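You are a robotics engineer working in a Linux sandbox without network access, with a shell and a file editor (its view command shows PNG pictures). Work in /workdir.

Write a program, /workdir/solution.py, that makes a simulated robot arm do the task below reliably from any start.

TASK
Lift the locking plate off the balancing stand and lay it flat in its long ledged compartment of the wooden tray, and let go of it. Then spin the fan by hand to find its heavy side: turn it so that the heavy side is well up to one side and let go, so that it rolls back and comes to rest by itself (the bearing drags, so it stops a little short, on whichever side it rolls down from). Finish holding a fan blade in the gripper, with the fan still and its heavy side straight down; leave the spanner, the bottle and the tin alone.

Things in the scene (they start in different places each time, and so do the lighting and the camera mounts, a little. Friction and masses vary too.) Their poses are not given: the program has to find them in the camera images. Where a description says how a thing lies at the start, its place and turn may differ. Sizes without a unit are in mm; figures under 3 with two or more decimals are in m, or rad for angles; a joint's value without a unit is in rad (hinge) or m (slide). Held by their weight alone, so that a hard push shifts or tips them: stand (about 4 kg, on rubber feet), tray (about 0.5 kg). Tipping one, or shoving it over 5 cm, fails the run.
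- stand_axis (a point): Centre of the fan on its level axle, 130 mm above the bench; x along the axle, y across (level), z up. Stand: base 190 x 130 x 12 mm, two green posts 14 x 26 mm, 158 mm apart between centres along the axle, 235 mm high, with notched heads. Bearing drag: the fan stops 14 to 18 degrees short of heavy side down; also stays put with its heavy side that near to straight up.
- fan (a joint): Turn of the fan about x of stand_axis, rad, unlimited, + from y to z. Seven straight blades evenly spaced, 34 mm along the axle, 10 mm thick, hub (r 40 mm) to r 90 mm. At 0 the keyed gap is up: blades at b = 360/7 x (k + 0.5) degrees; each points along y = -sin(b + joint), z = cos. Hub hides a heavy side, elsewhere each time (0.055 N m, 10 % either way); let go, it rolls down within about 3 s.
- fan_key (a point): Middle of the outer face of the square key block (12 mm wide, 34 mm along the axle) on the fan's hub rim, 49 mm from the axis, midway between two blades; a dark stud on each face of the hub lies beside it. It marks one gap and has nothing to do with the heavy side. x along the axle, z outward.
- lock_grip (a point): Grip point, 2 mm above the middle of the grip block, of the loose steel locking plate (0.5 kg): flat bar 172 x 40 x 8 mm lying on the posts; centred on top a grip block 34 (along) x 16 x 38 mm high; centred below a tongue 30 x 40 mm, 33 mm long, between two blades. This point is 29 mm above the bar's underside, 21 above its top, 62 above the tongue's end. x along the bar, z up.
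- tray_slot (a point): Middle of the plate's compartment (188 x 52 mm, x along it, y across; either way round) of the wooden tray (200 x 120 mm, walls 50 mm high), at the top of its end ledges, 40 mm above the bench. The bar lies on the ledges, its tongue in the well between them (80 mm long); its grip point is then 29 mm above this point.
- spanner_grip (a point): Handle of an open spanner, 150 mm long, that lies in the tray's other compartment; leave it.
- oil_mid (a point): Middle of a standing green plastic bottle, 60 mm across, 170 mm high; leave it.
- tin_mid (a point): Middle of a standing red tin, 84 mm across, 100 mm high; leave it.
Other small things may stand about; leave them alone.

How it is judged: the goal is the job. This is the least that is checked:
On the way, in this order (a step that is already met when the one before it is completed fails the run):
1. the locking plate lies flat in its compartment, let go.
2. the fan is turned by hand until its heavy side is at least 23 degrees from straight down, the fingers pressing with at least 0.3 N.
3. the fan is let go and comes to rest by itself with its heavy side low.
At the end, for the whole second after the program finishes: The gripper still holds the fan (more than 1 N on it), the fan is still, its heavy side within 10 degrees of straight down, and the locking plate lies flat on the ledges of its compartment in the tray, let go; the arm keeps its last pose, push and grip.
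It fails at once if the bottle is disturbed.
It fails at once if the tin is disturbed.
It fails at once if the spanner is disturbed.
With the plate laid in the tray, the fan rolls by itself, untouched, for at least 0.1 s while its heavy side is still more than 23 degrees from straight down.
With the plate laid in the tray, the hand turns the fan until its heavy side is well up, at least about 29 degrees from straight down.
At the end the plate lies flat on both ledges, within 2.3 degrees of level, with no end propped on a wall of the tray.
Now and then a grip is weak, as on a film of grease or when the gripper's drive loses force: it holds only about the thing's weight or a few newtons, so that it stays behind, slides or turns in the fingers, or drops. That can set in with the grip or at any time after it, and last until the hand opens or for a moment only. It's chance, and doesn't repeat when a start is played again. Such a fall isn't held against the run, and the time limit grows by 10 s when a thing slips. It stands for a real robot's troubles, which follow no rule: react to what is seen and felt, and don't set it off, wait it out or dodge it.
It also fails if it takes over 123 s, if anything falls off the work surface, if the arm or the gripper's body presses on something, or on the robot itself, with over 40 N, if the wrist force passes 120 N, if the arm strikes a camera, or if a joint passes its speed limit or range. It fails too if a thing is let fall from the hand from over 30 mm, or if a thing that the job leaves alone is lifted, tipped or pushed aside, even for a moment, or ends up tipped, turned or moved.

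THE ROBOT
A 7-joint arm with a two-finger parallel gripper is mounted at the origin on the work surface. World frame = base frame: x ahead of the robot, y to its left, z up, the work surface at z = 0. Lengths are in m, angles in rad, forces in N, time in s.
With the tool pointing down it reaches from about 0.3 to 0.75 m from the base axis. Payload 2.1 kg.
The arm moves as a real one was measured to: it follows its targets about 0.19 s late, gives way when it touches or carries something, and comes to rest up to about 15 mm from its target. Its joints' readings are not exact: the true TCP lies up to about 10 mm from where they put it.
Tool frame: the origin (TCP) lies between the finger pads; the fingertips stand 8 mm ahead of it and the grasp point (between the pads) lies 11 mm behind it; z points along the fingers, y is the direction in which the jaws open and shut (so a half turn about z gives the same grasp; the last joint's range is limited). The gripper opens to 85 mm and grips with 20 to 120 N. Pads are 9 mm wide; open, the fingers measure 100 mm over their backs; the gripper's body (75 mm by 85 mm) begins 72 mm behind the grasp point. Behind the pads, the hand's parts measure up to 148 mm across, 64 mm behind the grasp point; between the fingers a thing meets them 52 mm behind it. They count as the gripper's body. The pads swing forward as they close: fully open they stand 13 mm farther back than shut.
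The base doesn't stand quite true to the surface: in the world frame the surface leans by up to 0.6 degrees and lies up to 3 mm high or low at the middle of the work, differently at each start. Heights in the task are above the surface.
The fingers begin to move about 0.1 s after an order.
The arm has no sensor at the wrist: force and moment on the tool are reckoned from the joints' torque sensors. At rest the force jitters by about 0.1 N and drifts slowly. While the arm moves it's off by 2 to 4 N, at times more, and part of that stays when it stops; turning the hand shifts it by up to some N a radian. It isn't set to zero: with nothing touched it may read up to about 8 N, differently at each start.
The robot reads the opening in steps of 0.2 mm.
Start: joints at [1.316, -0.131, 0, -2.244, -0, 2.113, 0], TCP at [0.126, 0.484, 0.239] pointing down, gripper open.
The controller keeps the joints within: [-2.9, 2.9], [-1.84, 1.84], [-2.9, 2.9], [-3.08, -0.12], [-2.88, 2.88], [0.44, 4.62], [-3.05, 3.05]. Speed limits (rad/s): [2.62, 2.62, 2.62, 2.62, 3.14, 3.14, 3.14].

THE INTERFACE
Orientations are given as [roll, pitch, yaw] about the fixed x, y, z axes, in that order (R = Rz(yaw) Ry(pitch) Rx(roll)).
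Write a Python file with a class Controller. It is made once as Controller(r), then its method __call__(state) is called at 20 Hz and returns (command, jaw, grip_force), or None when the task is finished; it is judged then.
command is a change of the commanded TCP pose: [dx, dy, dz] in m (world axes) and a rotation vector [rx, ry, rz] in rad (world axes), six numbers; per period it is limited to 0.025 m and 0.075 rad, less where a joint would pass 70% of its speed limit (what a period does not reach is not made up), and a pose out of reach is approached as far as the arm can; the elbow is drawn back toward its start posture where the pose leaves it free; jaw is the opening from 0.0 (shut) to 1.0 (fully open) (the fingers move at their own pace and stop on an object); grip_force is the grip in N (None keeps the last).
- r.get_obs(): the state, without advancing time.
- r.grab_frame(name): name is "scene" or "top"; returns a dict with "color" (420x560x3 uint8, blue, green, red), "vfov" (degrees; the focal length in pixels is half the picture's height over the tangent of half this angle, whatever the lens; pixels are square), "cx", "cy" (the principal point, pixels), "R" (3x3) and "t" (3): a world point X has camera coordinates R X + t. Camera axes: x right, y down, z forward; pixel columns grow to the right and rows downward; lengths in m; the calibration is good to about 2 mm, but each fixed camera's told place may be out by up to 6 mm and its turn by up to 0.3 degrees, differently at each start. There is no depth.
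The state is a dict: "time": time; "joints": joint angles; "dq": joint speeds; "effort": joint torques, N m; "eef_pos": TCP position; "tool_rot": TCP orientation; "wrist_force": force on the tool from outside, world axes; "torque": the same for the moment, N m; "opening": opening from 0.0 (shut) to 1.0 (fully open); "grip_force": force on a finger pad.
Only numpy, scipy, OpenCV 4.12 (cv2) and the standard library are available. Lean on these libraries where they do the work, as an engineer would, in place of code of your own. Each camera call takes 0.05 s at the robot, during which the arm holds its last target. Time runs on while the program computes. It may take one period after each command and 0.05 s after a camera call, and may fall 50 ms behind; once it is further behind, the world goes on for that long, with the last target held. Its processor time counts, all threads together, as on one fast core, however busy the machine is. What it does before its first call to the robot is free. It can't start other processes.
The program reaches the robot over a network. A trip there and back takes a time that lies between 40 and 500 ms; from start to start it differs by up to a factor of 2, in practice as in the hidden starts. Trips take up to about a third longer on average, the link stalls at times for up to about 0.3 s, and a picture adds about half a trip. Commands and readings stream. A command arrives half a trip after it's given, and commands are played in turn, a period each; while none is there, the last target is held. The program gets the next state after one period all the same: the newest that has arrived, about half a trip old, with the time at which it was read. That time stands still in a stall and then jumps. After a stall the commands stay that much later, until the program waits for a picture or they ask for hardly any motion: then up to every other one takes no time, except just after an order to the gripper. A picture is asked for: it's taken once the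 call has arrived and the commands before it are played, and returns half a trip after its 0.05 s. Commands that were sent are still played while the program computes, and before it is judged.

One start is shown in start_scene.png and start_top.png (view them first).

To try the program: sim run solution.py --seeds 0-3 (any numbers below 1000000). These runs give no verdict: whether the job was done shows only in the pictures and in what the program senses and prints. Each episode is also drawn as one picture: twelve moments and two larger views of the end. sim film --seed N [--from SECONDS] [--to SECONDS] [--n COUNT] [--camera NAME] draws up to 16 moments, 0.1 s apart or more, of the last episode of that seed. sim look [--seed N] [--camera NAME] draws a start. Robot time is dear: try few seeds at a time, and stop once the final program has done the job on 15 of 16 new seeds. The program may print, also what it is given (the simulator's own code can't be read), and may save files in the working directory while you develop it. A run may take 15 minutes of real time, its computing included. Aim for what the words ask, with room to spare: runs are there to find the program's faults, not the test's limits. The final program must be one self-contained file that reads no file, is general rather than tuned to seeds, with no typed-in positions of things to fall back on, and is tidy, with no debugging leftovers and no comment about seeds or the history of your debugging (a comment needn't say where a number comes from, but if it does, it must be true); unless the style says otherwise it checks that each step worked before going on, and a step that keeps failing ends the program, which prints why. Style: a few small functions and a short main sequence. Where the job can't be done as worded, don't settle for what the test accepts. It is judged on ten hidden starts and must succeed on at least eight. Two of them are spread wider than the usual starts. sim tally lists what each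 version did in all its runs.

View /workdir/start_scene.png

View /workdir/start_top.png

```bash
cd /workdir; ls -la; sim --help; sim run --help; sim look --help; sim film --help; nproc; python3 -V
```

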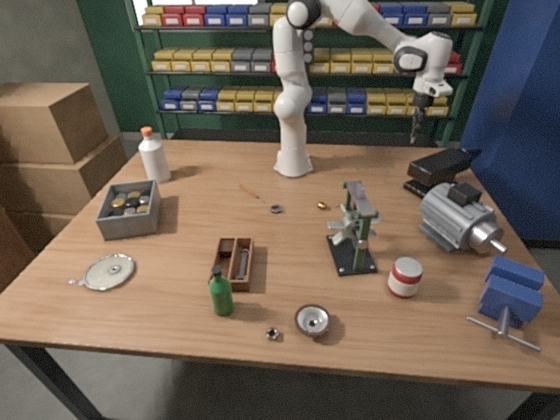

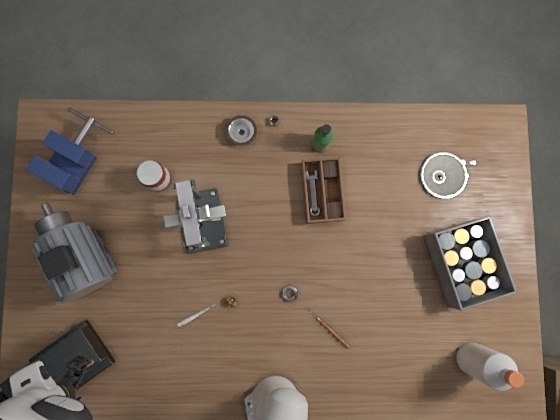

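```text
total 668
drwxr-xr-x  3 agent agent   4096 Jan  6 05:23 .
drwxr-xr-x 23 root  root    4096 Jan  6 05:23 ..
drwxr-xr-x  2 agent agent   4096 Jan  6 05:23 pics
-rw-r--r--  1 agent agent 367935 Jan  1  1970 start_scene.png
-rw-r--r--  1 agent agent 300916 Jan  1  1970 start_top.png
usage: sim [-h] {run,look,film,tally} ...

positional arguments:
  {run,look,film,tally}

options:
  -h, --help            show this help message and exit
usage: sim run [-h] [--seeds SEEDS] [--film] program

positional arguments:
  program

options:
  -h, --help     show this help message and exit
  --seeds SEEDS
  --film
usage: sim look [-h] [--seed SEED] [--camera CAMERA]

options:
  -h, --help       show this help message and exit
  --seed SEED
  --camera CAMERA
usage: sim film [-h] [--seed SEED] [--from START] [--to STOP] [--n N]
                [--camera CAMERA]

options:
  -h, --help       show this help message and exit
  --seed SEED
  --from START
  --to STOP
  --n N
  --camera CAMERA
4
Python 3.13.15
```

```bash
cd /workdir; sim look --seed 1; sim look --seed 2 --camera top; ls -la pics; sim tally; python3 -c "
import cv2,numpy as np
a=cv2.imread('start_scene.png');b=cv2.imread('start_top.png');print(a.shape)
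A=cv2.resize(a[170:330,190:430],None,fx=5,fy=5,interpolation=cv2.INTER_CUBIC)
B=cv2.resize(b[120:280,130:370],None,fx=5,fy=5,interpolation=cv2.INTER_CUBIC)
cv2.imwrite('z.png',np.vstack([A,B]))"; pip list 2>/dev/null
```

View /workdir/z.png

```text
picture: /workdir/pics/look_1.png
picture: /workdir/pics/look_2.png
total 668
drwxr-xr-x 2 agent agent   4096 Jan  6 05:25 .
drwxr-xr-x 3 agent agent   4096 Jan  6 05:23 ..
-rw-r--r-- 1 agent agent 371006 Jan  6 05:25 look_1.png
-rw-r--r-- 1 agent agent 301692 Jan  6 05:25 look_2.png
no runs yet
(420, 560, 3)
```

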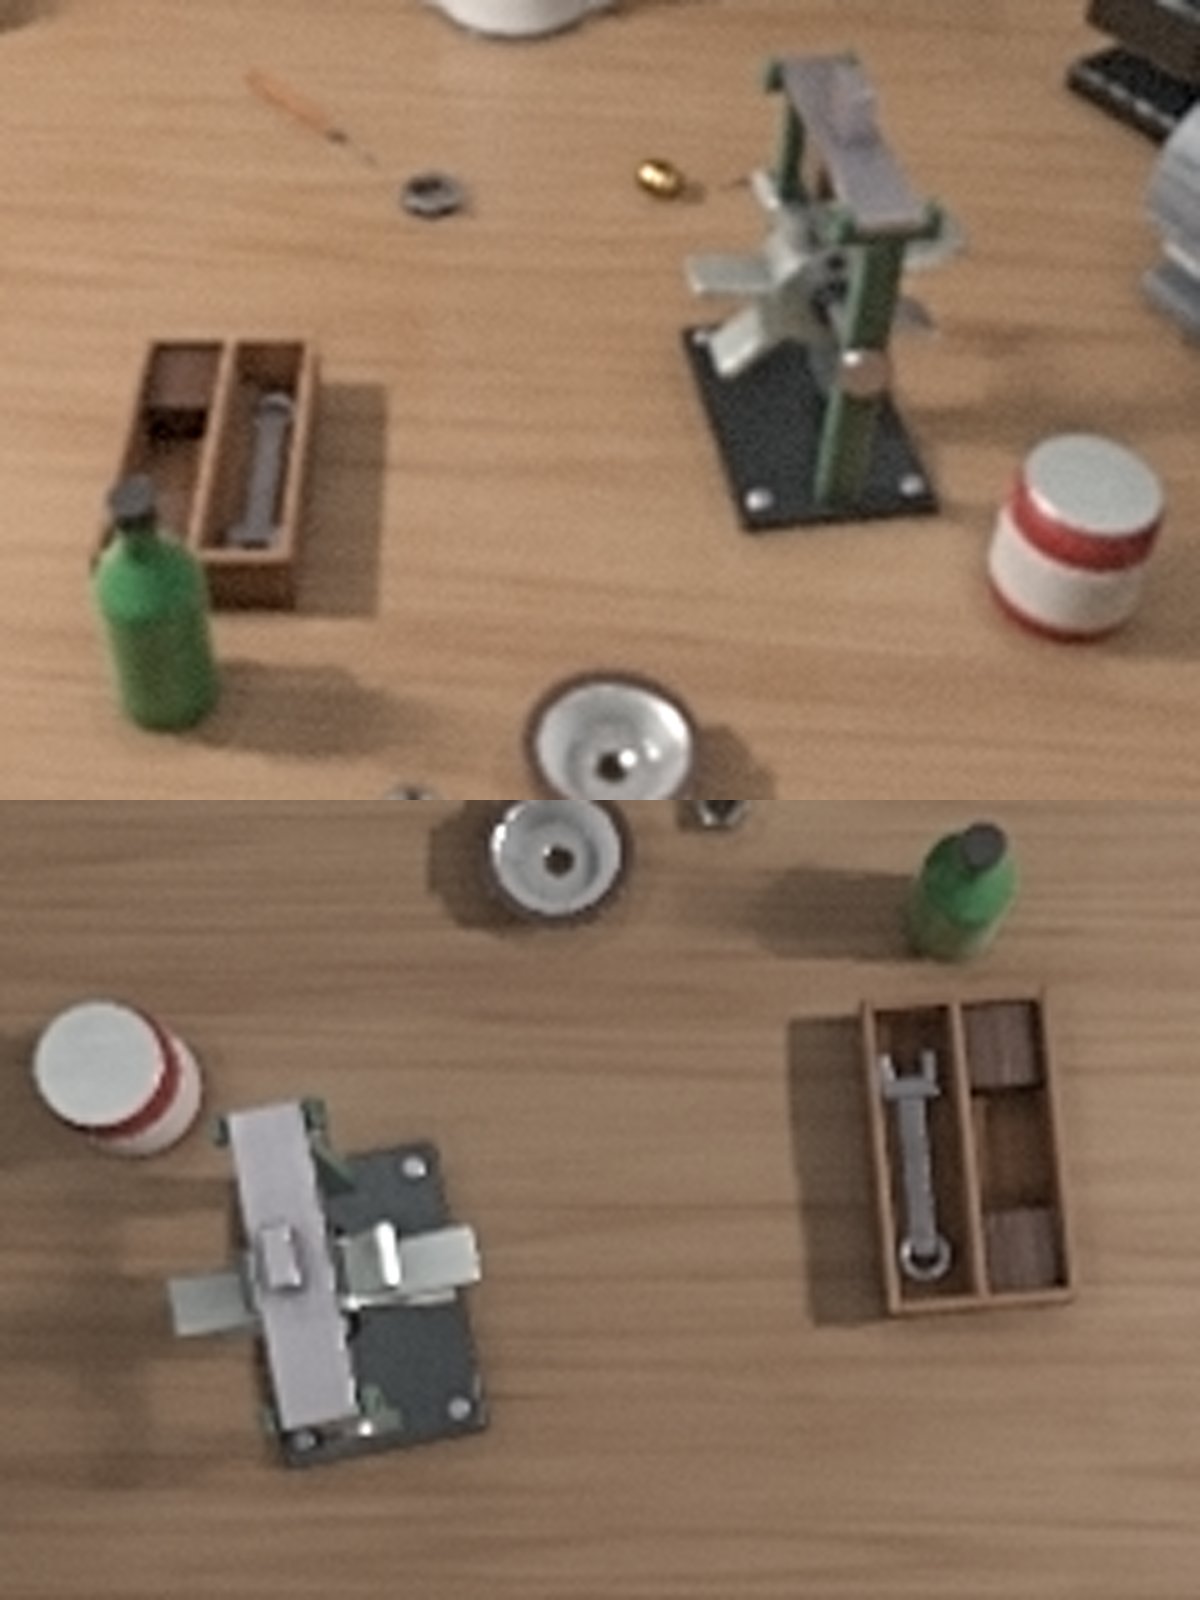

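```bash
cd /workdir; mkdir -p data; cat > grab.py <<'E'
import numpy as np, pickle, time, os
class Controller:
    def __init__(s,r):
        s.r=r
    def __call__(s,st):
        fr={n:[s.r.grab_frame(n) for _ in range(2)] for n in ("scene","top")}
        st2=s.r.get_obs()
        name="data/g_%d.pkl"%(time.time()*1000)
        pickle.dump((fr,st,st2),open(name,"wb"))
        print(name,st["time"],st2["time"],st)
        for n in fr: print({k:v for k,v in fr[n][0].items() if k!="color"})
        return None
E
time sim run grab.py --seeds 0-1; ls data pics
```

```text
seed 0: ran (3.34 s)
  peaks (forces smoothed over 0.04 s; joint_speed as a share of its limit): {'wrist_N': 0.05, 'joint_speed': 0.0}
  printed:
    data/g_1799213162365.pkl 0.0 1.9 {'time': 0.0, 'joints': array([ 1.31597389e+00, -1.31609123e-01, -1.42121789e-04, -2.24351070e+00,
           -1.73267441e-07,  2.11264269e+00,  4.88420902e-05]), 'dq': array([-7.61454463e-04,  2.38827314e-04, -6.21781556e-04,  4.31527457e-06,
            2.86290915e-05,  1.02904107e-03,  5.42743301e-04]), 'effort': array([  0.82832811, -28.44829028,   0.66855497,  23.75341839,
             1.03306949,   1.8981934 ,  -0.15874138]), 'eef_pos': array([0.12614603, 0.48400058, 0.23965489]), 'tool_rot': array([-3.14157412e+00, -7.41109829e-04,  1.31578423e+00]), 'wrist_force': array([ 2.13417607,  2.62893346, -4.30950259]), 'torque': array([ 0.35196533, -0.54652021, -0.16099728]), 'grip_force': 0.0, 'opening': 1.0001053864168619}
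    {'vfov': 65.73340018724815, 'cx': 281.7059457632884, 'cy': 212.71382496819137, 'R': array([[-0.09785219,  0.99512458,  0.01232952],
           [ 0.61940809,  0.07059493, -0.78188872],
           [-0.77894709, -0.06887252, -0.62329608]]), 't': array([ 0.04692076, -0.21702754,  1.56767352])}
    {'vfov': 52.720815289398715, 'cx': 279.2701289046723, 'cy': 212.17242838511197, 'R': array([[-0.00733475, -0.99996587, -0.00380144],
           [-0.99267889,  0.00773952, -0.12053511],
           [ 0.12056042,  0.00288952, -0.99270179]]), 't': array([-0.00442656,  0.59390041,  1.31076126])}
seed 1: ran (3.13 s)
  peaks (forces smoothed over 0.04 s; joint_speed as a share of its limit): {'wrist_N': 0.03, 'joint_speed': 0.0}
  printed:
    data/g_1799213161423.pkl 0.0 1.65 {'time': 0.0, 'joints': array([ 1.31600545e+00, -1.31572720e-01, -1.17011721e-04, -2.24353779e+00,
            8.67587413e-06,  2.11272756e+00, -1.30696777e-05]), 'dq': array([-6.09443224e-04,  9.34346217e-05,  9.98397389e-04,  2.52589320e-04,
            4.43481473e-04,  5.39312638e-04,  1.56334645e-04]), 'effort': array([  0.38853023, -26.71695759,   0.26069092,  24.56185966,
             0.63778211,   3.00159698,  -0.15825339]), 'eef_pos': array([0.12611976, 0.48401769, 0.23963171]), 'tool_rot': array([-3.14156988e+00, -7.62489513e-04,  1.31589804e+00]), 'wrist_force': array([-0.01544832, -3.5564343 , -1.13959884]), 'torque': array([-0.17163111,  0.04026821, -0.15302511]), 'grip_force': 0.0, 'opening': 1.0001053864168619}
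    {'vfov': 65.73340018724815, 'cx': 281.7059457632884, 'cy': 212.71382496819137, 'R': array([[-0.06080492,  0.99811765,  0.0079951 ],
           [ 0.59612362,  0.04273781, -0.80175439],
           [-0.8005869 , -0.04398454, -0.59760018]]), 't': array([ 0.01720372, -0.2103885 ,  1.5521705 ])}
    {'vfov': 52.720815289398715, 'cx': 279.2701289046723, 'cy': 212.17242838511197, 'R': array([[-2.00589166e-02, -9.99794739e-01, -2.84940473e-03],
           [-9.92434725e-01,  2.02563601e-02, -1.21090858e-01],
           [ 1.21123721e-01,  3.98896773e-04, -9.92637338e-01]]), 't': array([0.01866267, 0.59053218, 1.33053708])}
2 run
data:
g_1799213161423.pkl
g_1799213162365.pkl

pics:
look_1.png
look_2.png

real	0m4.904s
user	0m0.025s
sys	0m0.004s
```

```bash
cd /workdir; mv data/g_1799213162365.pkl data/s0.pkl; mv data/g_1799213161423.pkl data/s1.pkl; sed -i 's/range(2)/range(1)/; /for n in fr: print/d; s/,st2\["time"\],st)/,st2["time"])/' grab.py; sim run grab.py --seeds 2-19 > log.txt; python3 - <<'E'
import re,os
t=open('log.txt').read()
for s,f,T in re.findall(r'seed (\d+):.*?(data/g_\d+.pkl) 0.0 (\S+)',t,re.S): os.rename(f,f'data/s{s}.pkl'); print(s,T)
import pickle,cv2,numpy as np
for cam,sl in(('top',np.s_[60:340,100:460]),('scene',np.s_[110:390,100:460])):
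    ims=[pickle.load(open(f'data/s{s}.pkl','rb'))[0][cam][0]['color'][sl].copy() for s in range(20)]
    for i,m in enumerate(ims): cv2.putText(m,str(i),(5,20),0,.7,(0,255,255),2)
    cv2.imwrite(cam+'_all.png',np.vstack([np.hstack(ims[i*5:i*5+5]) for i in range(4)]))
E
```

View /workdir/top_all.png

View /workdir/scene_all.png

```text
2 0.6667
3 0.575
4 0.625
5 0.8333
6 0.7833
7 0.65
8 0.9333
9 1.0333
10 0.7917
11 0.9083
12 0.675
13 0.9667
14 0.675
15 0.5583
16 0.7417
17 0.6833
18 0.675
19 0.8167
```

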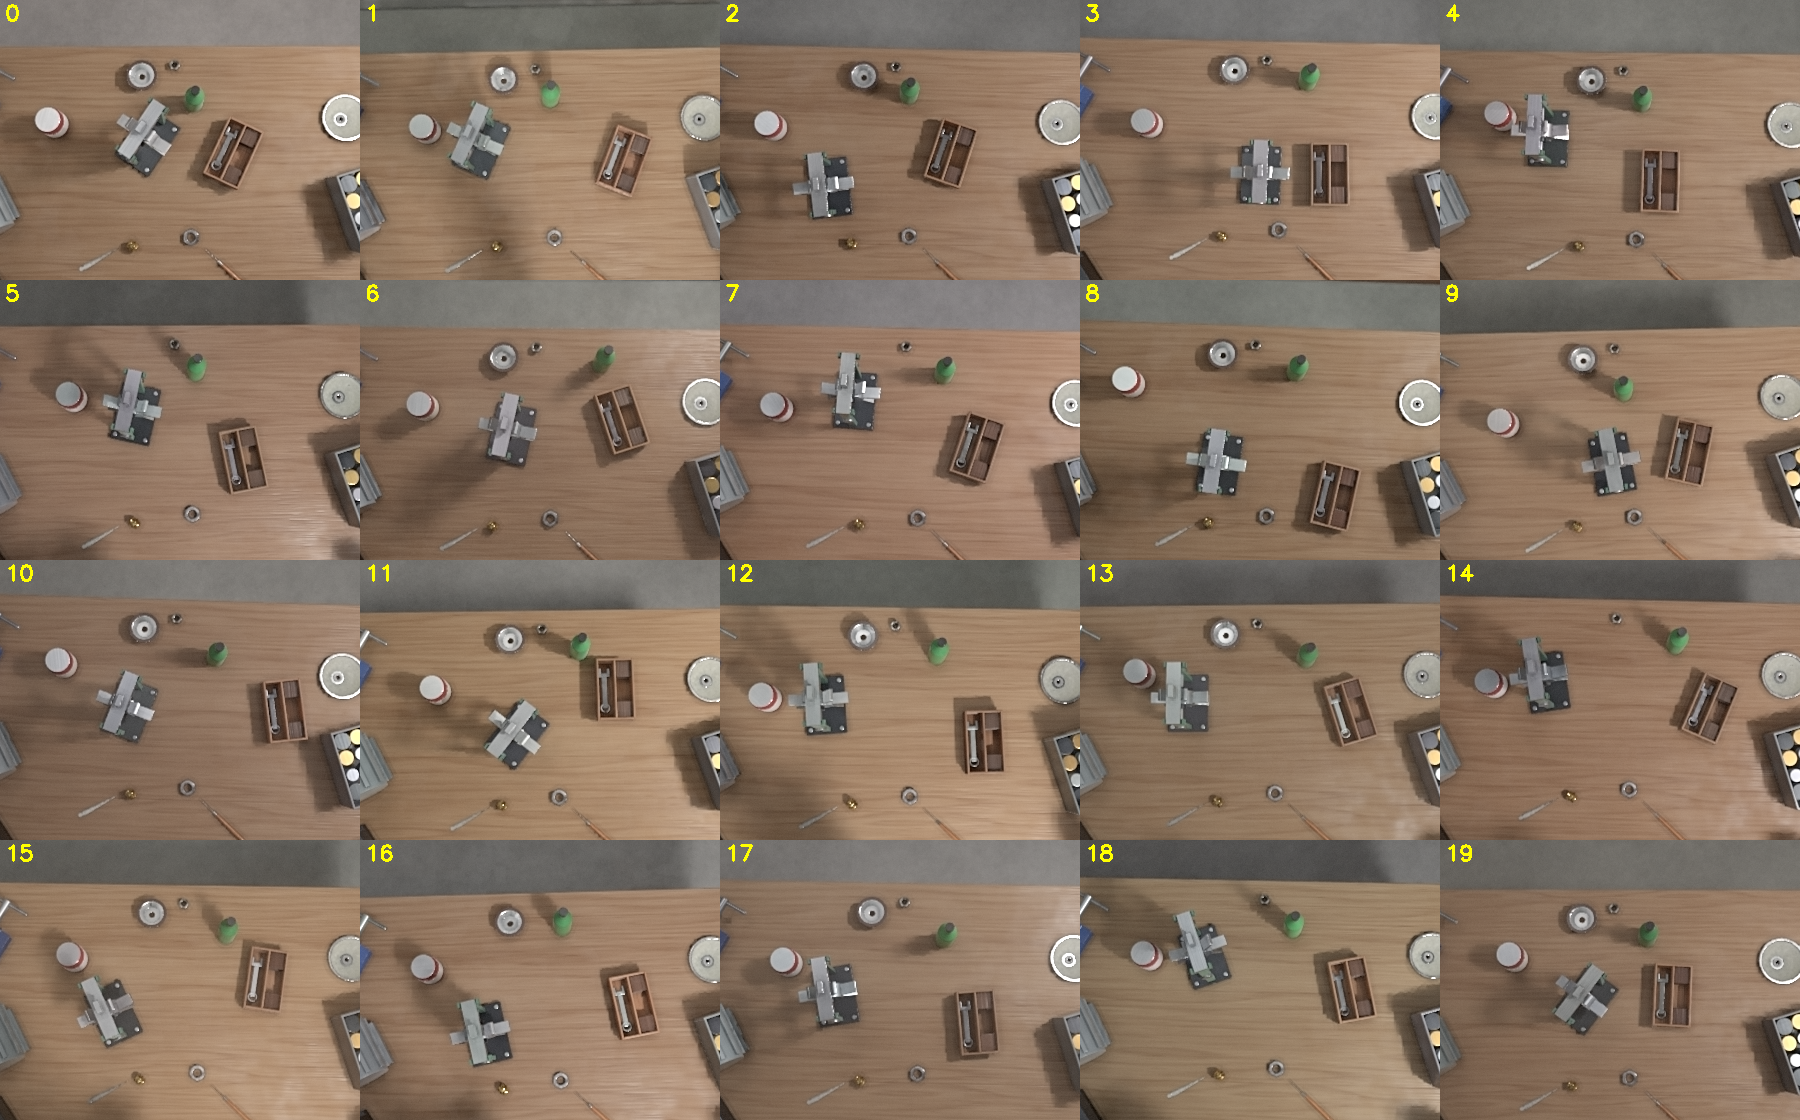

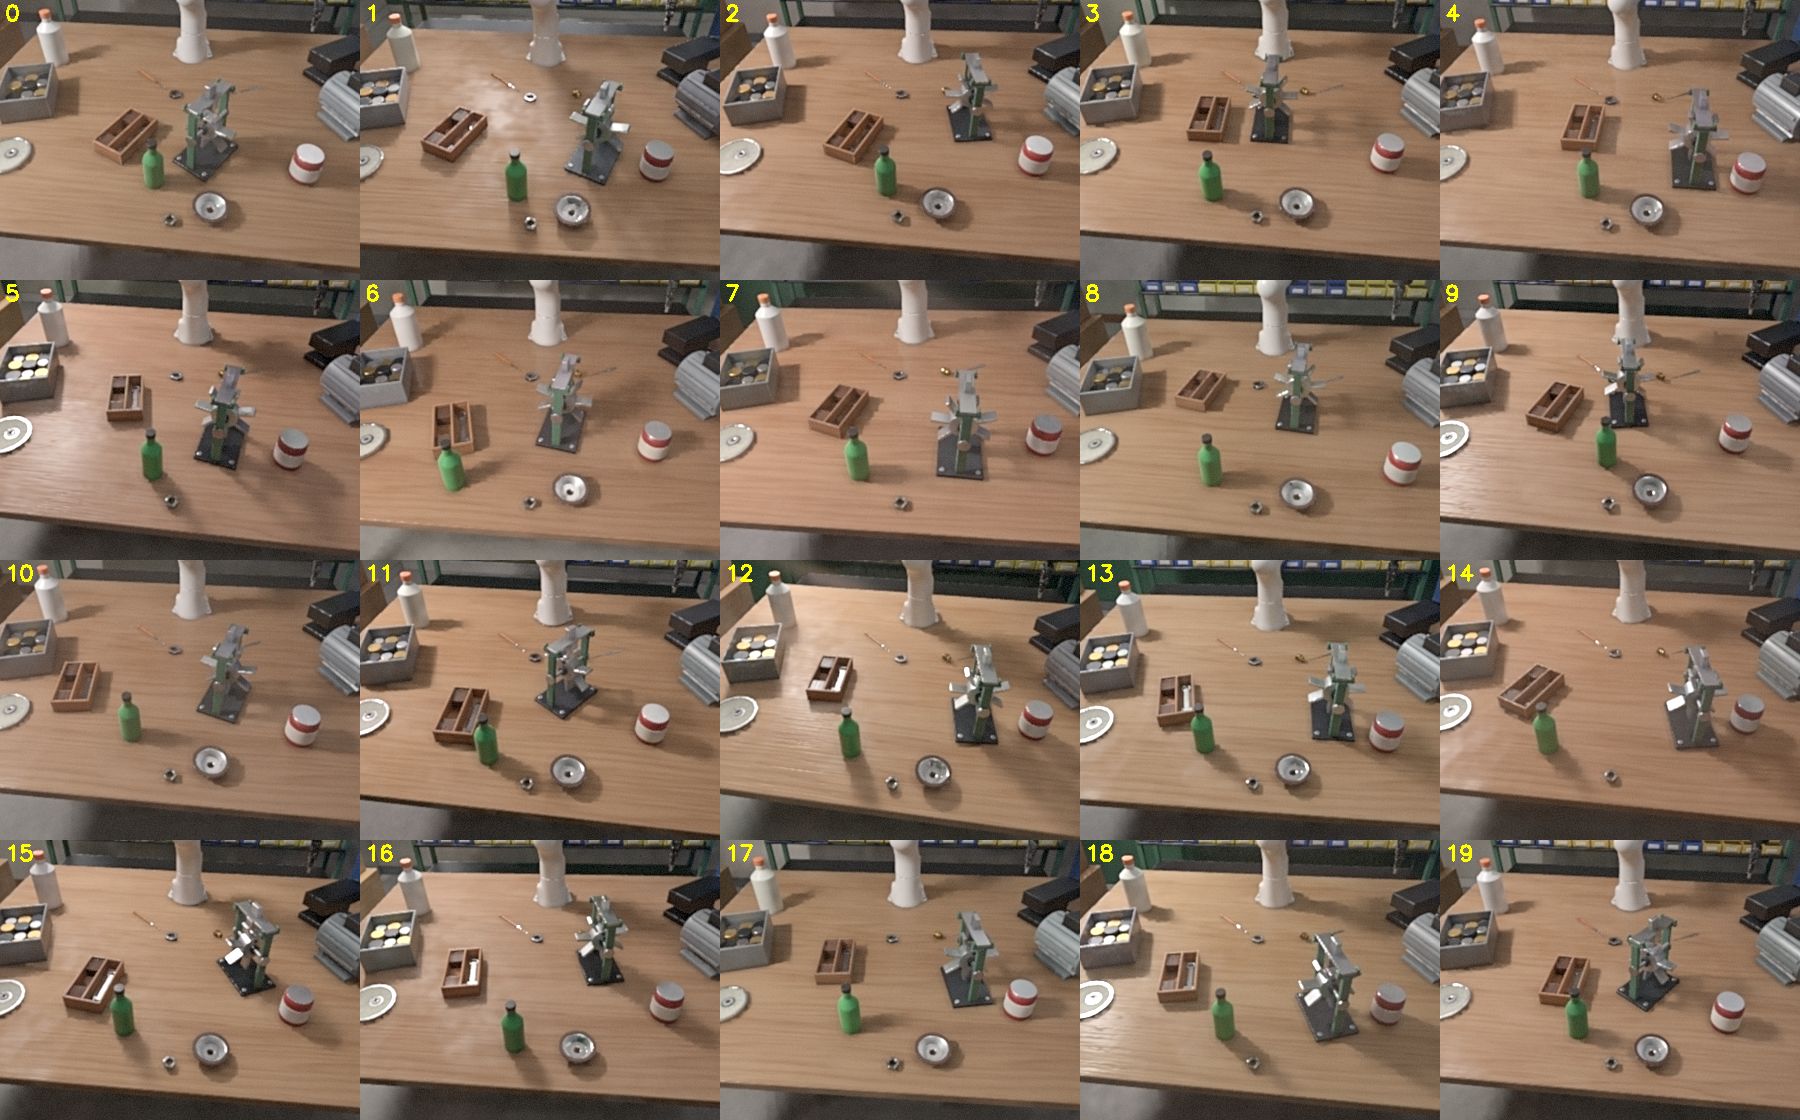

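```bash
cd /workdir; sim look --seed 0 --camera foo; sim film --seed 0 --n 2; ls pics; cat > util.py <<'E'
import pickle,cv2,numpy as np
def load(s):
    fr=pickle.load(open(f'data/s{s}.pkl','rb'))[0]
    return {k:v[0] for k,v in fr.items()}
def proj(f,X):
    c=np.asarray(X)@f['R'].T+f['t'];F=210/np.tan(np.radians(f['vfov'])/2)
    return c[...,:2]/c[...,2:]*F+[f['cx'],f['cy']]
E
python3 - <<'E'
from util import *
cs={0:((305,235),(248,195)),11:((305,225),(258,232)),15:((352,215),(212,228)),7:((345,250),(232,175))}
rows=[[],[]]
for s,(a,b) in cs.items():
    f=load(s)
    for i,(n,c) in enumerate((('scene',a),('top',b))):
        rows[i].append(cv2.resize(f[n]['color'][c[1]-60:c[1]+60,c[0]-42:c[0]+42],None,fx=6,fy=6,interpolation=cv2.INTER_CUBIC))
    for n in f: print(n,-f[n]['R'].T@f[n]['t'])
cv2.imwrite('z.png',np.vstack([np.hstack(r) for r in rows]))
E
```

View /workdir/z.png

```text
picture: /workdir/pics/part_0_0.png
look_1.png
look_2.png
part_0_0.png
scene [1.36015464 0.07659867 0.80685487]
top [ 0.43149402 -0.01281038  1.37276406]
scene [1.35168122 0.1000934  0.78897269]
top [0.41527222 0.00185287 1.39847691]
scene [1.36058043 0.05045898 0.77474994]
top [ 4.18673285e-01 -1.33659754e-03  1.39373993e+00]
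scene [1.35065793 0.05767014 0.77040001]
top [ 0.40410345 -0.01519354  1.37575426]
refused: cameras: scene, top
```

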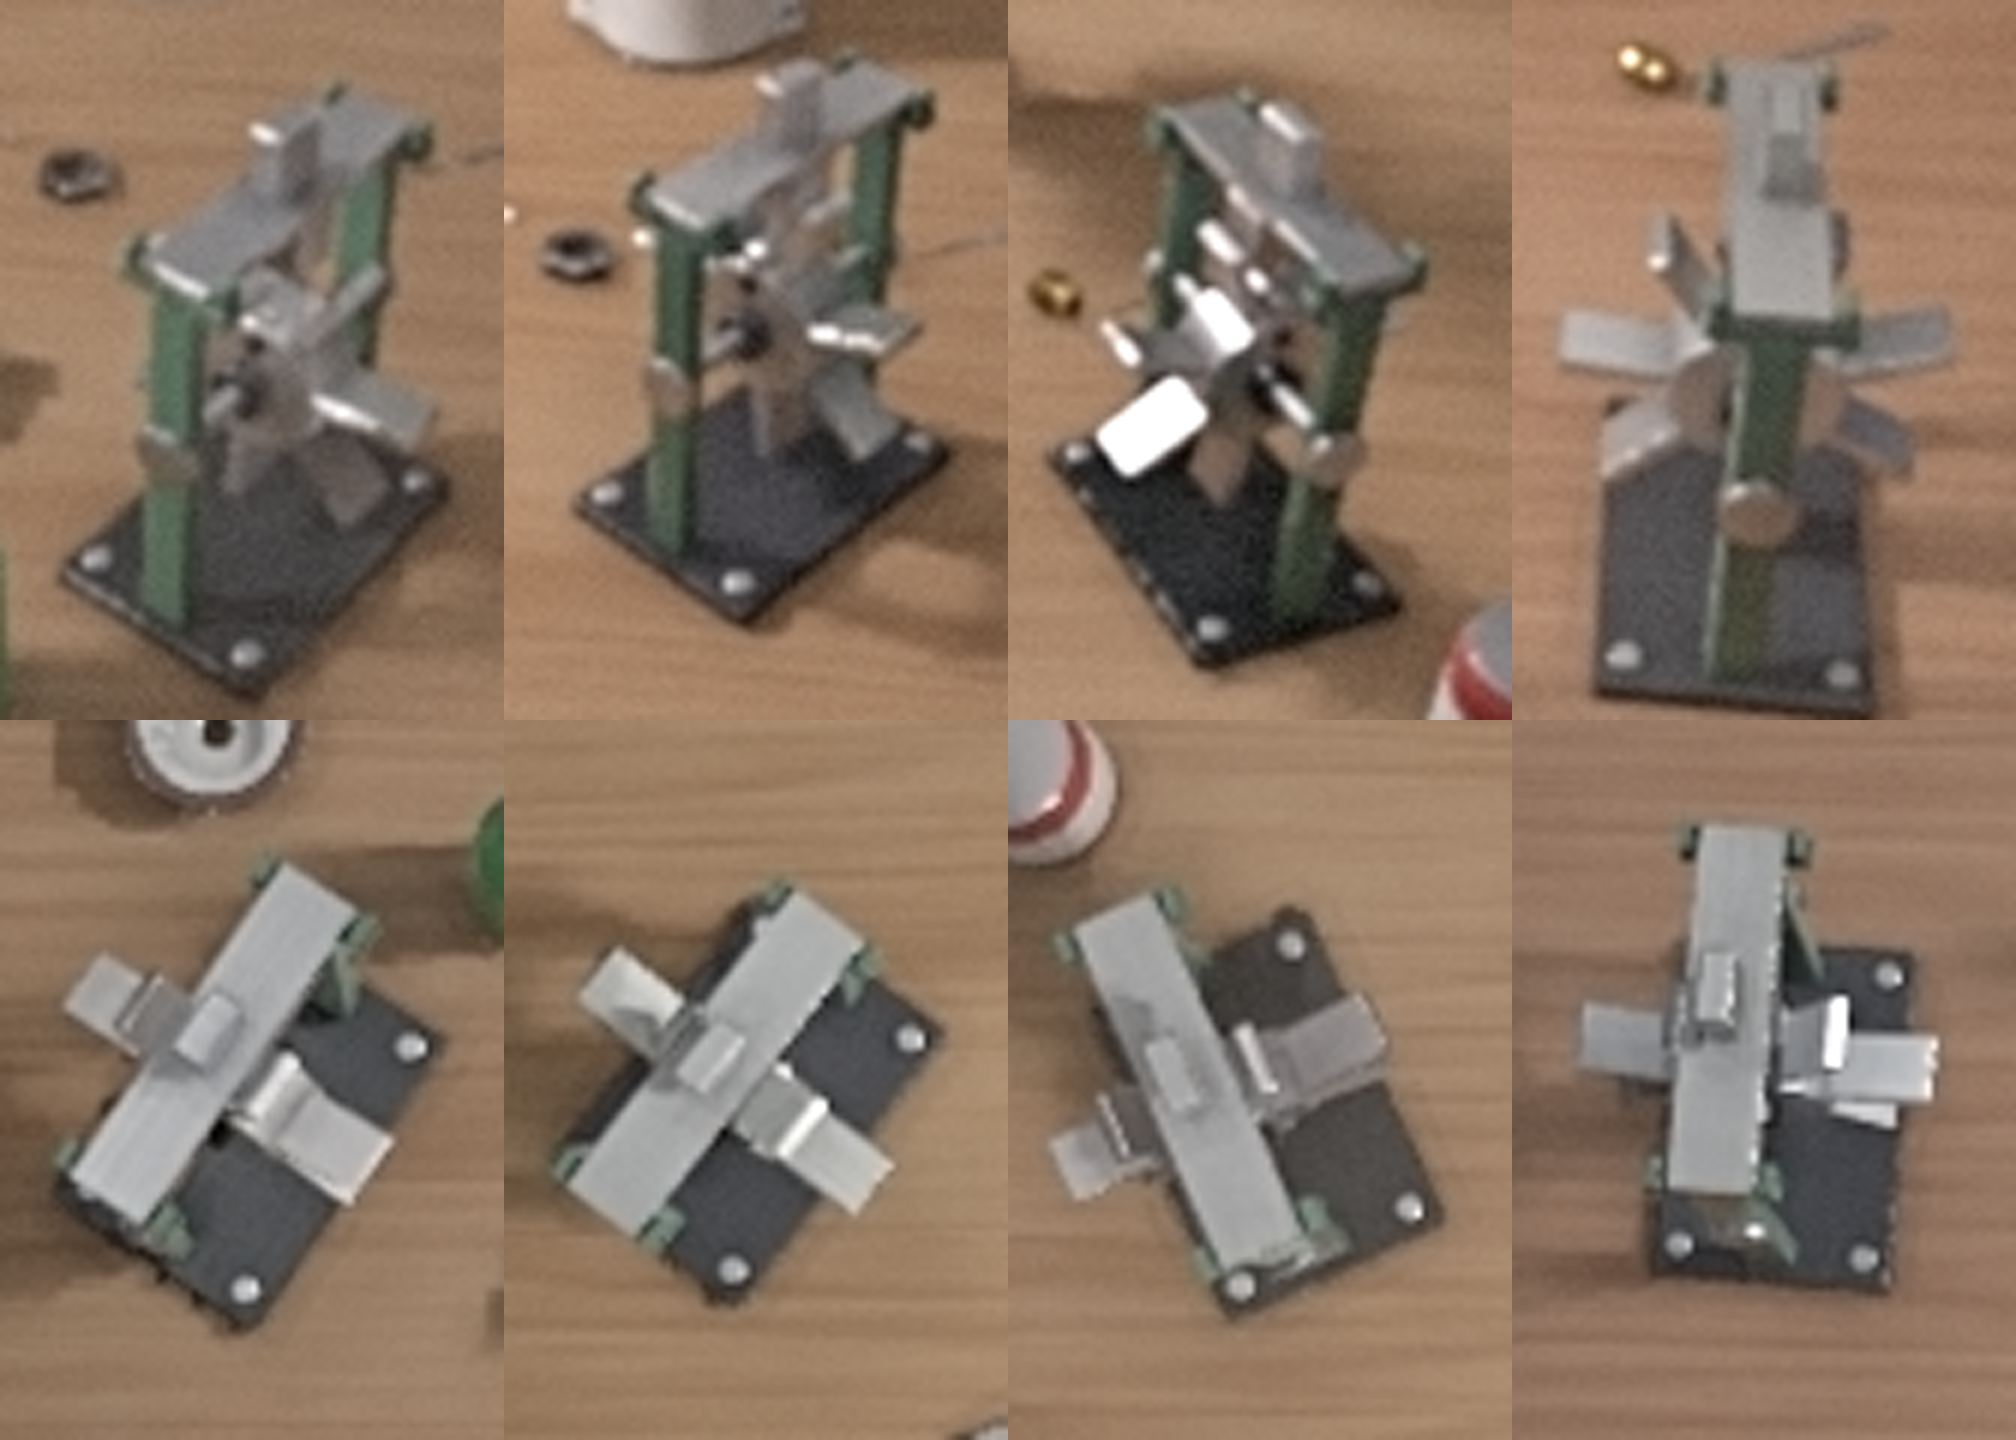

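```bash
cd /workdir; cat > vis.py <<'E'
import itertools
import cv2
import numpy as np
from scipy.spatial.transform import Rotation as Rot

cv2.setNumThreads(1)
PITCH = 2 * np.pi / 7
AXLE_Z = 0.130
BAR_Z = 0.235

def pose(pos=(0, 0, 0), rotvec=(0, 0, 0)):
    pos, rotvec = np.broadcast_arrays(np.asarray(pos, float), np.asarray(rotvec, float))
    T = np.zeros(pos.shape[:-1] + (4, 4))
    T[..., :3, :3] = Rot.from_rotvec(rotvec.copy()).as_matrix()
    T[..., :3, 3], T[..., 3, 3] = pos, 1
    return T

def box(size, centre, T=np.eye(4)):
    return np.array(size) / 2000, T @ pose(np.array(centre) / 1000)

def placed(boxes, T):
    return [(half, T @ B) for half, B in boxes]

PLATE = [box((172, 40, 8), (0, 0, 4)), box((34, 16, 38), (0, 0, 27)), box((30, 40, 33), (0, 0, -16.5))]
STAND = [box((190, 130, 12), (0, 0, 6))] + [box((14, 26, 223), (x, 0, 123.5)) for x in (-79, 79)]
TRAY = ([box((200, 6, 50), (0, y, 25)) for y in (-57, 0, 57)] + [box((6, 120, 50), (x, 0, 25)) for x in (-97, 97)])
LEDGES = [box((54, 52, 40), (x, -28, 20)) for x in (-67, 67)]
BLADES = [box((34, 10, 50), (0, 0, 65), pose(rotvec=(k * PITCH, 0, 0))) for k in range(7)]
HUB = [box((34, 38, 36), (0, 0, 18), pose(rotvec=((k + .5) * PITCH, 0, 0))) for k in range(7)]

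def edges(boxes, step):
    pts, dirs = [], []
    for half, B in boxes:
        for a, s1, s2 in itertools.product(range(3), (-1, 1), (-1, 1)):
            n = int(2 * half[a] / step)
            p = np.tile(half * np.roll([0, s1, s2], a), (n, 1))
            p[:, a] = (np.arange(n) - (n - 1) / 2) * step
            pts.append(p @ B[:3, :3].T + B[:3, 3])
            dirs.append(np.tile(B[:3, a], (n, 1)))
    return np.vstack(pts), np.vstack(dirs)

def unhidden(pts, eye, boxes):
    seen = np.ones(len(pts), bool)
    for half, B in boxes:
        p = (pts - B[:3, 3]) @ B[:3, :3]
        ray = (eye - pts) @ B[:3, :3] + 1e-12
        t = (np.array([-1, 1])[:, None, None] * (half - 3e-4) - p) / ray
        seen &= np.maximum(t.min(0).max(1), 0) > t.max(0).min(1)
    return seen

class View:
    def __init__(self, frame):
        f = frame["color"].shape[0] / 2 / np.tan(np.radians(frame["vfov"]) / 2)
        K = np.array([[f, 0, frame["cx"]], [0, f, frame["cy"]], [0, 0, 1]])
        self.P = K @ np.c_[frame["R"], frame["t"]]
        self.eye = -frame["R"].T @ frame["t"]
        self.color = frame["color"]
        self.lab = cv2.cvtColor(frame["color"].astype(np.float32) / 255, cv2.COLOR_BGR2Lab)
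        self.fields = {}

    def field(self, coarse):
        if coarse not in self.fields:
            img = cv2.GaussianBlur(self.lab * np.float32([1, 2, 2]), (0, 0), 0.7)
            gx, gy = (cv2.Scharr(img, -1, *d, scale=1 / 32) for d in ((1, 0), (0, 1)))
            xx, yy, xy = (np.einsum("ijk,ijk->ij", a, b) for a, b in ((gx, gx), (gy, gy), (gx, gy)))
            f = np.dstack([xx - yy, 2 * xy]) / ((xx + yy + 6) ** (0.9 if coarse else 0.75))[..., None]
            self.fields[coarse] = cv2.GaussianBlur(f, (0, 0), 1.2) if coarse else f
        return self.fields[coarse]

    def pixels(self, pts, T=np.eye(4)):
        M = (self.P @ T).astype(np.float32)
        h = M[..., :3] @ pts.T.astype(np.float32) + M[..., 3:]
        return h[..., 0, :] / h[..., 2, :], h[..., 1, :] / h[..., 2, :]

    def colours(self, pts, T=np.eye(4)):
        u, v = self.pixels(pts, T)
        return cv2.remap(self.lab, np.atleast_2d(u), np.atleast_2d(v), cv2.INTER_LINEAR)

    def outline(self, boxes, T, others=(), step=0.004):
        pts, dirs = edges(boxes, step)
        seen = unhidden(pts @ T[:3, :3].T + T[:3, 3], self.eye, placed(boxes, T) + list(others))
        return pts[seen], dirs[seen]

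    def match(self, outline, poses, coarse=False):
        pts, dirs = outline
        u, v = self.pixels(pts, poses)
        u2, v2 = self.pixels(pts + 0.004 * dirs, poses)
        du, dv = u2 - u, v2 - v
        f = cv2.remap(self.field(coarse), u, v, cv2.INTER_LINEAR)
        length = np.sqrt(du * du + dv * dv) + 1e-6
        return ((f[..., 0] * (dv * dv - du * du) - 2 * f[..., 1] * du * dv) / length).sum(-1) / length.sum(-1)

def grid(*axes):
    return np.stack(np.meshgrid(*axes, indexing="ij"), -1).reshape(-1, len(axes))

def flat(p):
    """poses from rows x,y,yaw"""
    p=np.asarray(p)
    return pose(p[..., [0, 1, 1]] * [1, 1, 0], p[..., [2]] * [0, 0, 1])

def climb(score, p, steps, rounds=4):
    moves = grid(*[(0, -1, 1)] * len(p)) * steps
    for k in range(rounds):
        for _ in range(8):
            s = score(p + moves / 2 ** k)
            p = p + moves[s.argmax()] / 2 ** k
            if s.argmax() == 0:
                break
    return p, s.max()

def search(view, boxes, spots):
    found = []
    for yaw in np.radians(np.arange(-90, 90, 7.5)):
        rows = np.c_[spots, np.full(len(spots), yaw)]
        line = view.outline(boxes, flat([*view.eye[:2], yaw]), step=0.016)
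        s = view.match(line, flat(rows), True)
        found += [rows[i] for i in np.argsort(-s)[:2]]
    return found

def refine(view, boxes, p, coarse, others=()):
    line = view.outline(boxes, flat(p), others, 0.008 if coarse else 0.004)
    return climb(lambda q: view.match(line, flat(q), coarse), p, np.array([.004, .004, .05]) / (1 if coarse else 2), 2 if coarse else 4)
E
cat > t1.py <<'E'
from vis import *
from util import load
import time
LOCKED=STAND+placed(PLATE,pose((0,0,BAR_Z)))
def draw(v,boxes,T,c,others=(),z=5,w=50):
    pts,_=v.outline(boxes,T,others,step=.002)
    u,vv=v.pixels(pts,T); cu,cv_=v.pixels(np.array([c]),T); cu=int(cu[0]);cv_=int(cv_[0])
    im=cv2.resize(v.color[cv_-w:cv_+w,cu-w:cu+w],None,fx=z,fy=z,interpolation=cv2.INTER_CUBIC)
    for a,b in zip(u,vv): cv2.circle(im,(int((a-cu+w+.5)*z),int((b-cv_+w+.5)*z)),0,(0,255,255),-1)
    return im
if __name__=="__main__":
  ims=[];res={}
  for s in range(20):
    f=load(s);t0=time.process_time();top,sc=View(f['top']),View(f['scene'])
    spots=grid(np.arange(.3,.8,.008),np.arange(-.45,.45,.008))
    bench=np.median(top.colours(np.c_[spots,0*spots[:,0]])[0],0)
    c=top.colours(np.c_[spots,0*spots[:,0]+.243])[0]
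    g1=np.hypot(c[:,1],c[:,2])<.5*np.hypot(*bench[1:])
    c=top.colours(np.array([[x,y,.03] for x in(-.03,0,.03) for y in (-.03,0,.03)]),flat(np.c_[spots,0*spots[:,0]])).mean(1)
    g2=(c[:,0]<.85*bench[0])
    out=[];row=[]
    for boxes,g,cc in((LOCKED,g1,(0,0,.13)),(TRAY,g2,(0,0,.03))):
        cand=sorted([refine(top,boxes,p,True) for p in search(top,boxes,spots[g])],key=lambda a:-a[1])
        p,s1=refine(top,boxes,cand[0][0],False)
        second=max([c[1] for c in cand if np.hypot(*(c[0]-p)[:2])>.02]+[0])
        q,_=refine(sc,boxes,p,True);q,s2=refine(sc,boxes,q,False)
        out.append(f"n={g.sum()} {p.round(3)} {cand[0][1]:.2f}/{second:.2f} d={((q-p)*[1000,1000,57]).round(1)} {s1:.2f} {s2:.2f}")
        row+=[draw(top,boxes,flat(p),cc),draw(sc,boxes,flat(q),cc)]
        res.setdefault(s,[]).append((p,q))
    print(s,*out,round(time.process_time()-t0,2),sep=' | ');ims.append(np.hstack(row))
  cv2.imwrite('z.png',np.vstack([ims[i] for i in (0,3,15)]))
  import pickle;pickle.dump(res,open('res.pkl','wb'))
E
OMP_NUM_THREADS=1 python3 t1.py
```

View /workdir/z.png

```text
0 | n=743 [ 0.634  0.093 -0.595] 0.93/0.65 d=[-18.2  -2.    0.4] 2.24 1.36 | n=1371 [ 0.593 -0.179 -0.454] 0.95/0.43 d=[-12.2   1.3  -0.2] 2.20 1.55 | 0.61
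1 | n=808 [ 0.622  0.198 -0.44 ] 0.85/0.50 d=[10.2 -8.5  0.5] 1.85 1.70 | n=1474 [ 0.56  -0.264 -0.4  ] 0.84/0.45 d=[17.5 -4.7  0.5] 1.71 2.00 | 0.54
2 | n=774 [0.481 0.214 0.153] 0.81/0.69 d=[-6.5  3.8 -1.2] 1.97 1.62 | n=1496 [ 0.599 -0.176 -0.315] 0.92/0.42 d=[ 0.   9.5 -0.5] 2.13 1.51 | 0.54
3 | n=748 [ 0.5   -0.151  0.014] 0.78/0.27 d=[24.7  6.3 -0.5] 1.74 0.46 | n=1234 [ 0.506 -0.207  0.008] 0.92/0.43 d=[8.  8.5 0.9] 1.99 1.48 | 0.52
4 | n=784 [ 0.5   -0.125 -0.027] 0.77/0.72 d=[ 7. -2.  5.] 1.62 0.24 | n=1202 [ 0.507 -0.118 -0.025] 0.97/0.39 d=[-5.2 -0.5  0.2] 2.17 1.34 | 0.51
5 | n=718 [ 0.649  0.135 -0.224] 0.79/0.57 d=[-1.2 -1.8  0.7] 1.84 1.37 | n=1146 [ 0.492 -0.207  0.174] 0.86/0.46 d=[ 8.5 -4.   1.8] 1.79 1.75 | 0.5
6 | n=694 [ 0.594  0.084 -0.203] 0.79/0.47 d=[1.2 0.3 0.2] 1.86 1.74 | n=1493 [ 0.641 -0.273  0.32 ] 0.82/0.40 d=[5.2 2.  0. ] 1.69 1.36 | 0.53
7 | n=743 [ 0.696  0.165 -0.041] 0.83/0.68 d=[-6.5  4.8 -0.9] 2.05 1.68 | n=1139 [ 0.551 -0.23  -0.306] 0.86/0.44 d=[-3.   6.5 -0.9] 1.88 1.44 | 0.5
8 | n=760 [ 0.488  0.108 -0.118] 0.65/0.48 d=[8.2 1.8 0.7] 1.67 1.48 | n=1698 [ 0.394 -0.261 -0.221] 0.88/0.43 d=[13.5  6.8 -1.1] 1.88 1.34 | 0.59
9 | n=730 [0.5   0.026 0.162] 0.83/0.58 d=[-2.   3.5 -0.5] 2.18 1.40 | n=1248 [ 0.533 -0.224 -0.25 ] 0.86/0.77 d=[-3.   5.8 -0.5] 1.77 1.70 | 0.47
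10 | n=726 [ 0.575  0.151 -0.343] 0.81/0.47 d=[-1.8  7.3 -0.4] 1.90 1.25 | n=1071 [ 0.58  -0.35   0.134] 0.84/0.41 d=[8.7 6.  0.5] 1.79 1.40 | 0.49
11 | n=752 [ 0.517  0.091 -0.664] 0.75/0.56 d=[ 8.8 -3.3 -0.5] 1.95 1.58 | n=1396 [ 0.668 -0.231  0.   ] 0.85/0.74 d=[ 3.5 -1.3  0.9] 1.75 1.76 | 0.49
12 | n=748 [0.616 0.237 0.084] 0.81/0.47 d=[ 5.  -4.3  0.2] 1.93 1.72 | n=1557 [ 0.498 -0.275  0.037] 0.87/0.45 d=[ 8.2 -0.7  0. ] 1.88 2.17 | 0.51
13 | n=756 [ 0.625  0.241 -0.01 ] 0.78/0.42 d=[-8.  -3.8  0.5] 1.80 1.55 | n=717 [ 0.587 -0.284  0.302] 0.76/0.19 d=[-0.2 -3.5  0.7] 1.49 1.52 | 0.45
14 | n=782 [0.662 0.237 0.178] 0.84/0.49 d=[ 2.2 -2.8  0. ] 1.90 1.31 | n=1258 [ 0.585 -0.295 -0.395] 0.81/0.45 d=[ 9.5  2.8 -0.5] 1.64 1.76 | 0.47
15 | n=691 [0.508 0.233 0.445] 0.85/0.47 d=[ 5.7 -4.3  0.9] 1.96 1.39 | n=1003 [ 0.625 -0.258 -0.139] 0.76/0.54 d=[11.   3.  -0.2] 1.43 1.89 | 0.46
16 | n=697 [0.473 0.188 0.212] 0.90/0.53 d=[12.   9.  -0.9] 2.17 1.43 | n=1117 [ 0.553 -0.287  0.177] 0.91/0.24 d=[12.  15.8  0.2] 1.94 1.91 | 0.49
17 | n=805 [0.562 0.229 0.196] 0.80/0.52 d=[ 5.5 -4.8 -0.2] 1.90 1.70 | n=1227 [ 0.484 -0.224  0.093] 0.77/0.63 d=[15.5 -8.5  2.5] 1.54 1.14 | 0.5
18 | n=735 [0.685 0.206 0.352] 0.81/0.53 d=[ 2.8 -0.8  0.2] 2.01 1.47 | n=1030 [ 0.588 -0.276  0.204] 0.90/0.47 d=[ 2.2  3.3 -0.2] 1.81 1.57 | 0.47
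19 | n=756 [ 0.576  0.103 -0.64 ] 0.77/0.53 d=[-8.5 -3.5 -1.1] 1.75 1.49 | n=1251 [ 0.593 -0.176 -0.053] 0.82/0.47 d=[-4.8 -3.3 -0.7] 1.73 1.25 | 0.5
```

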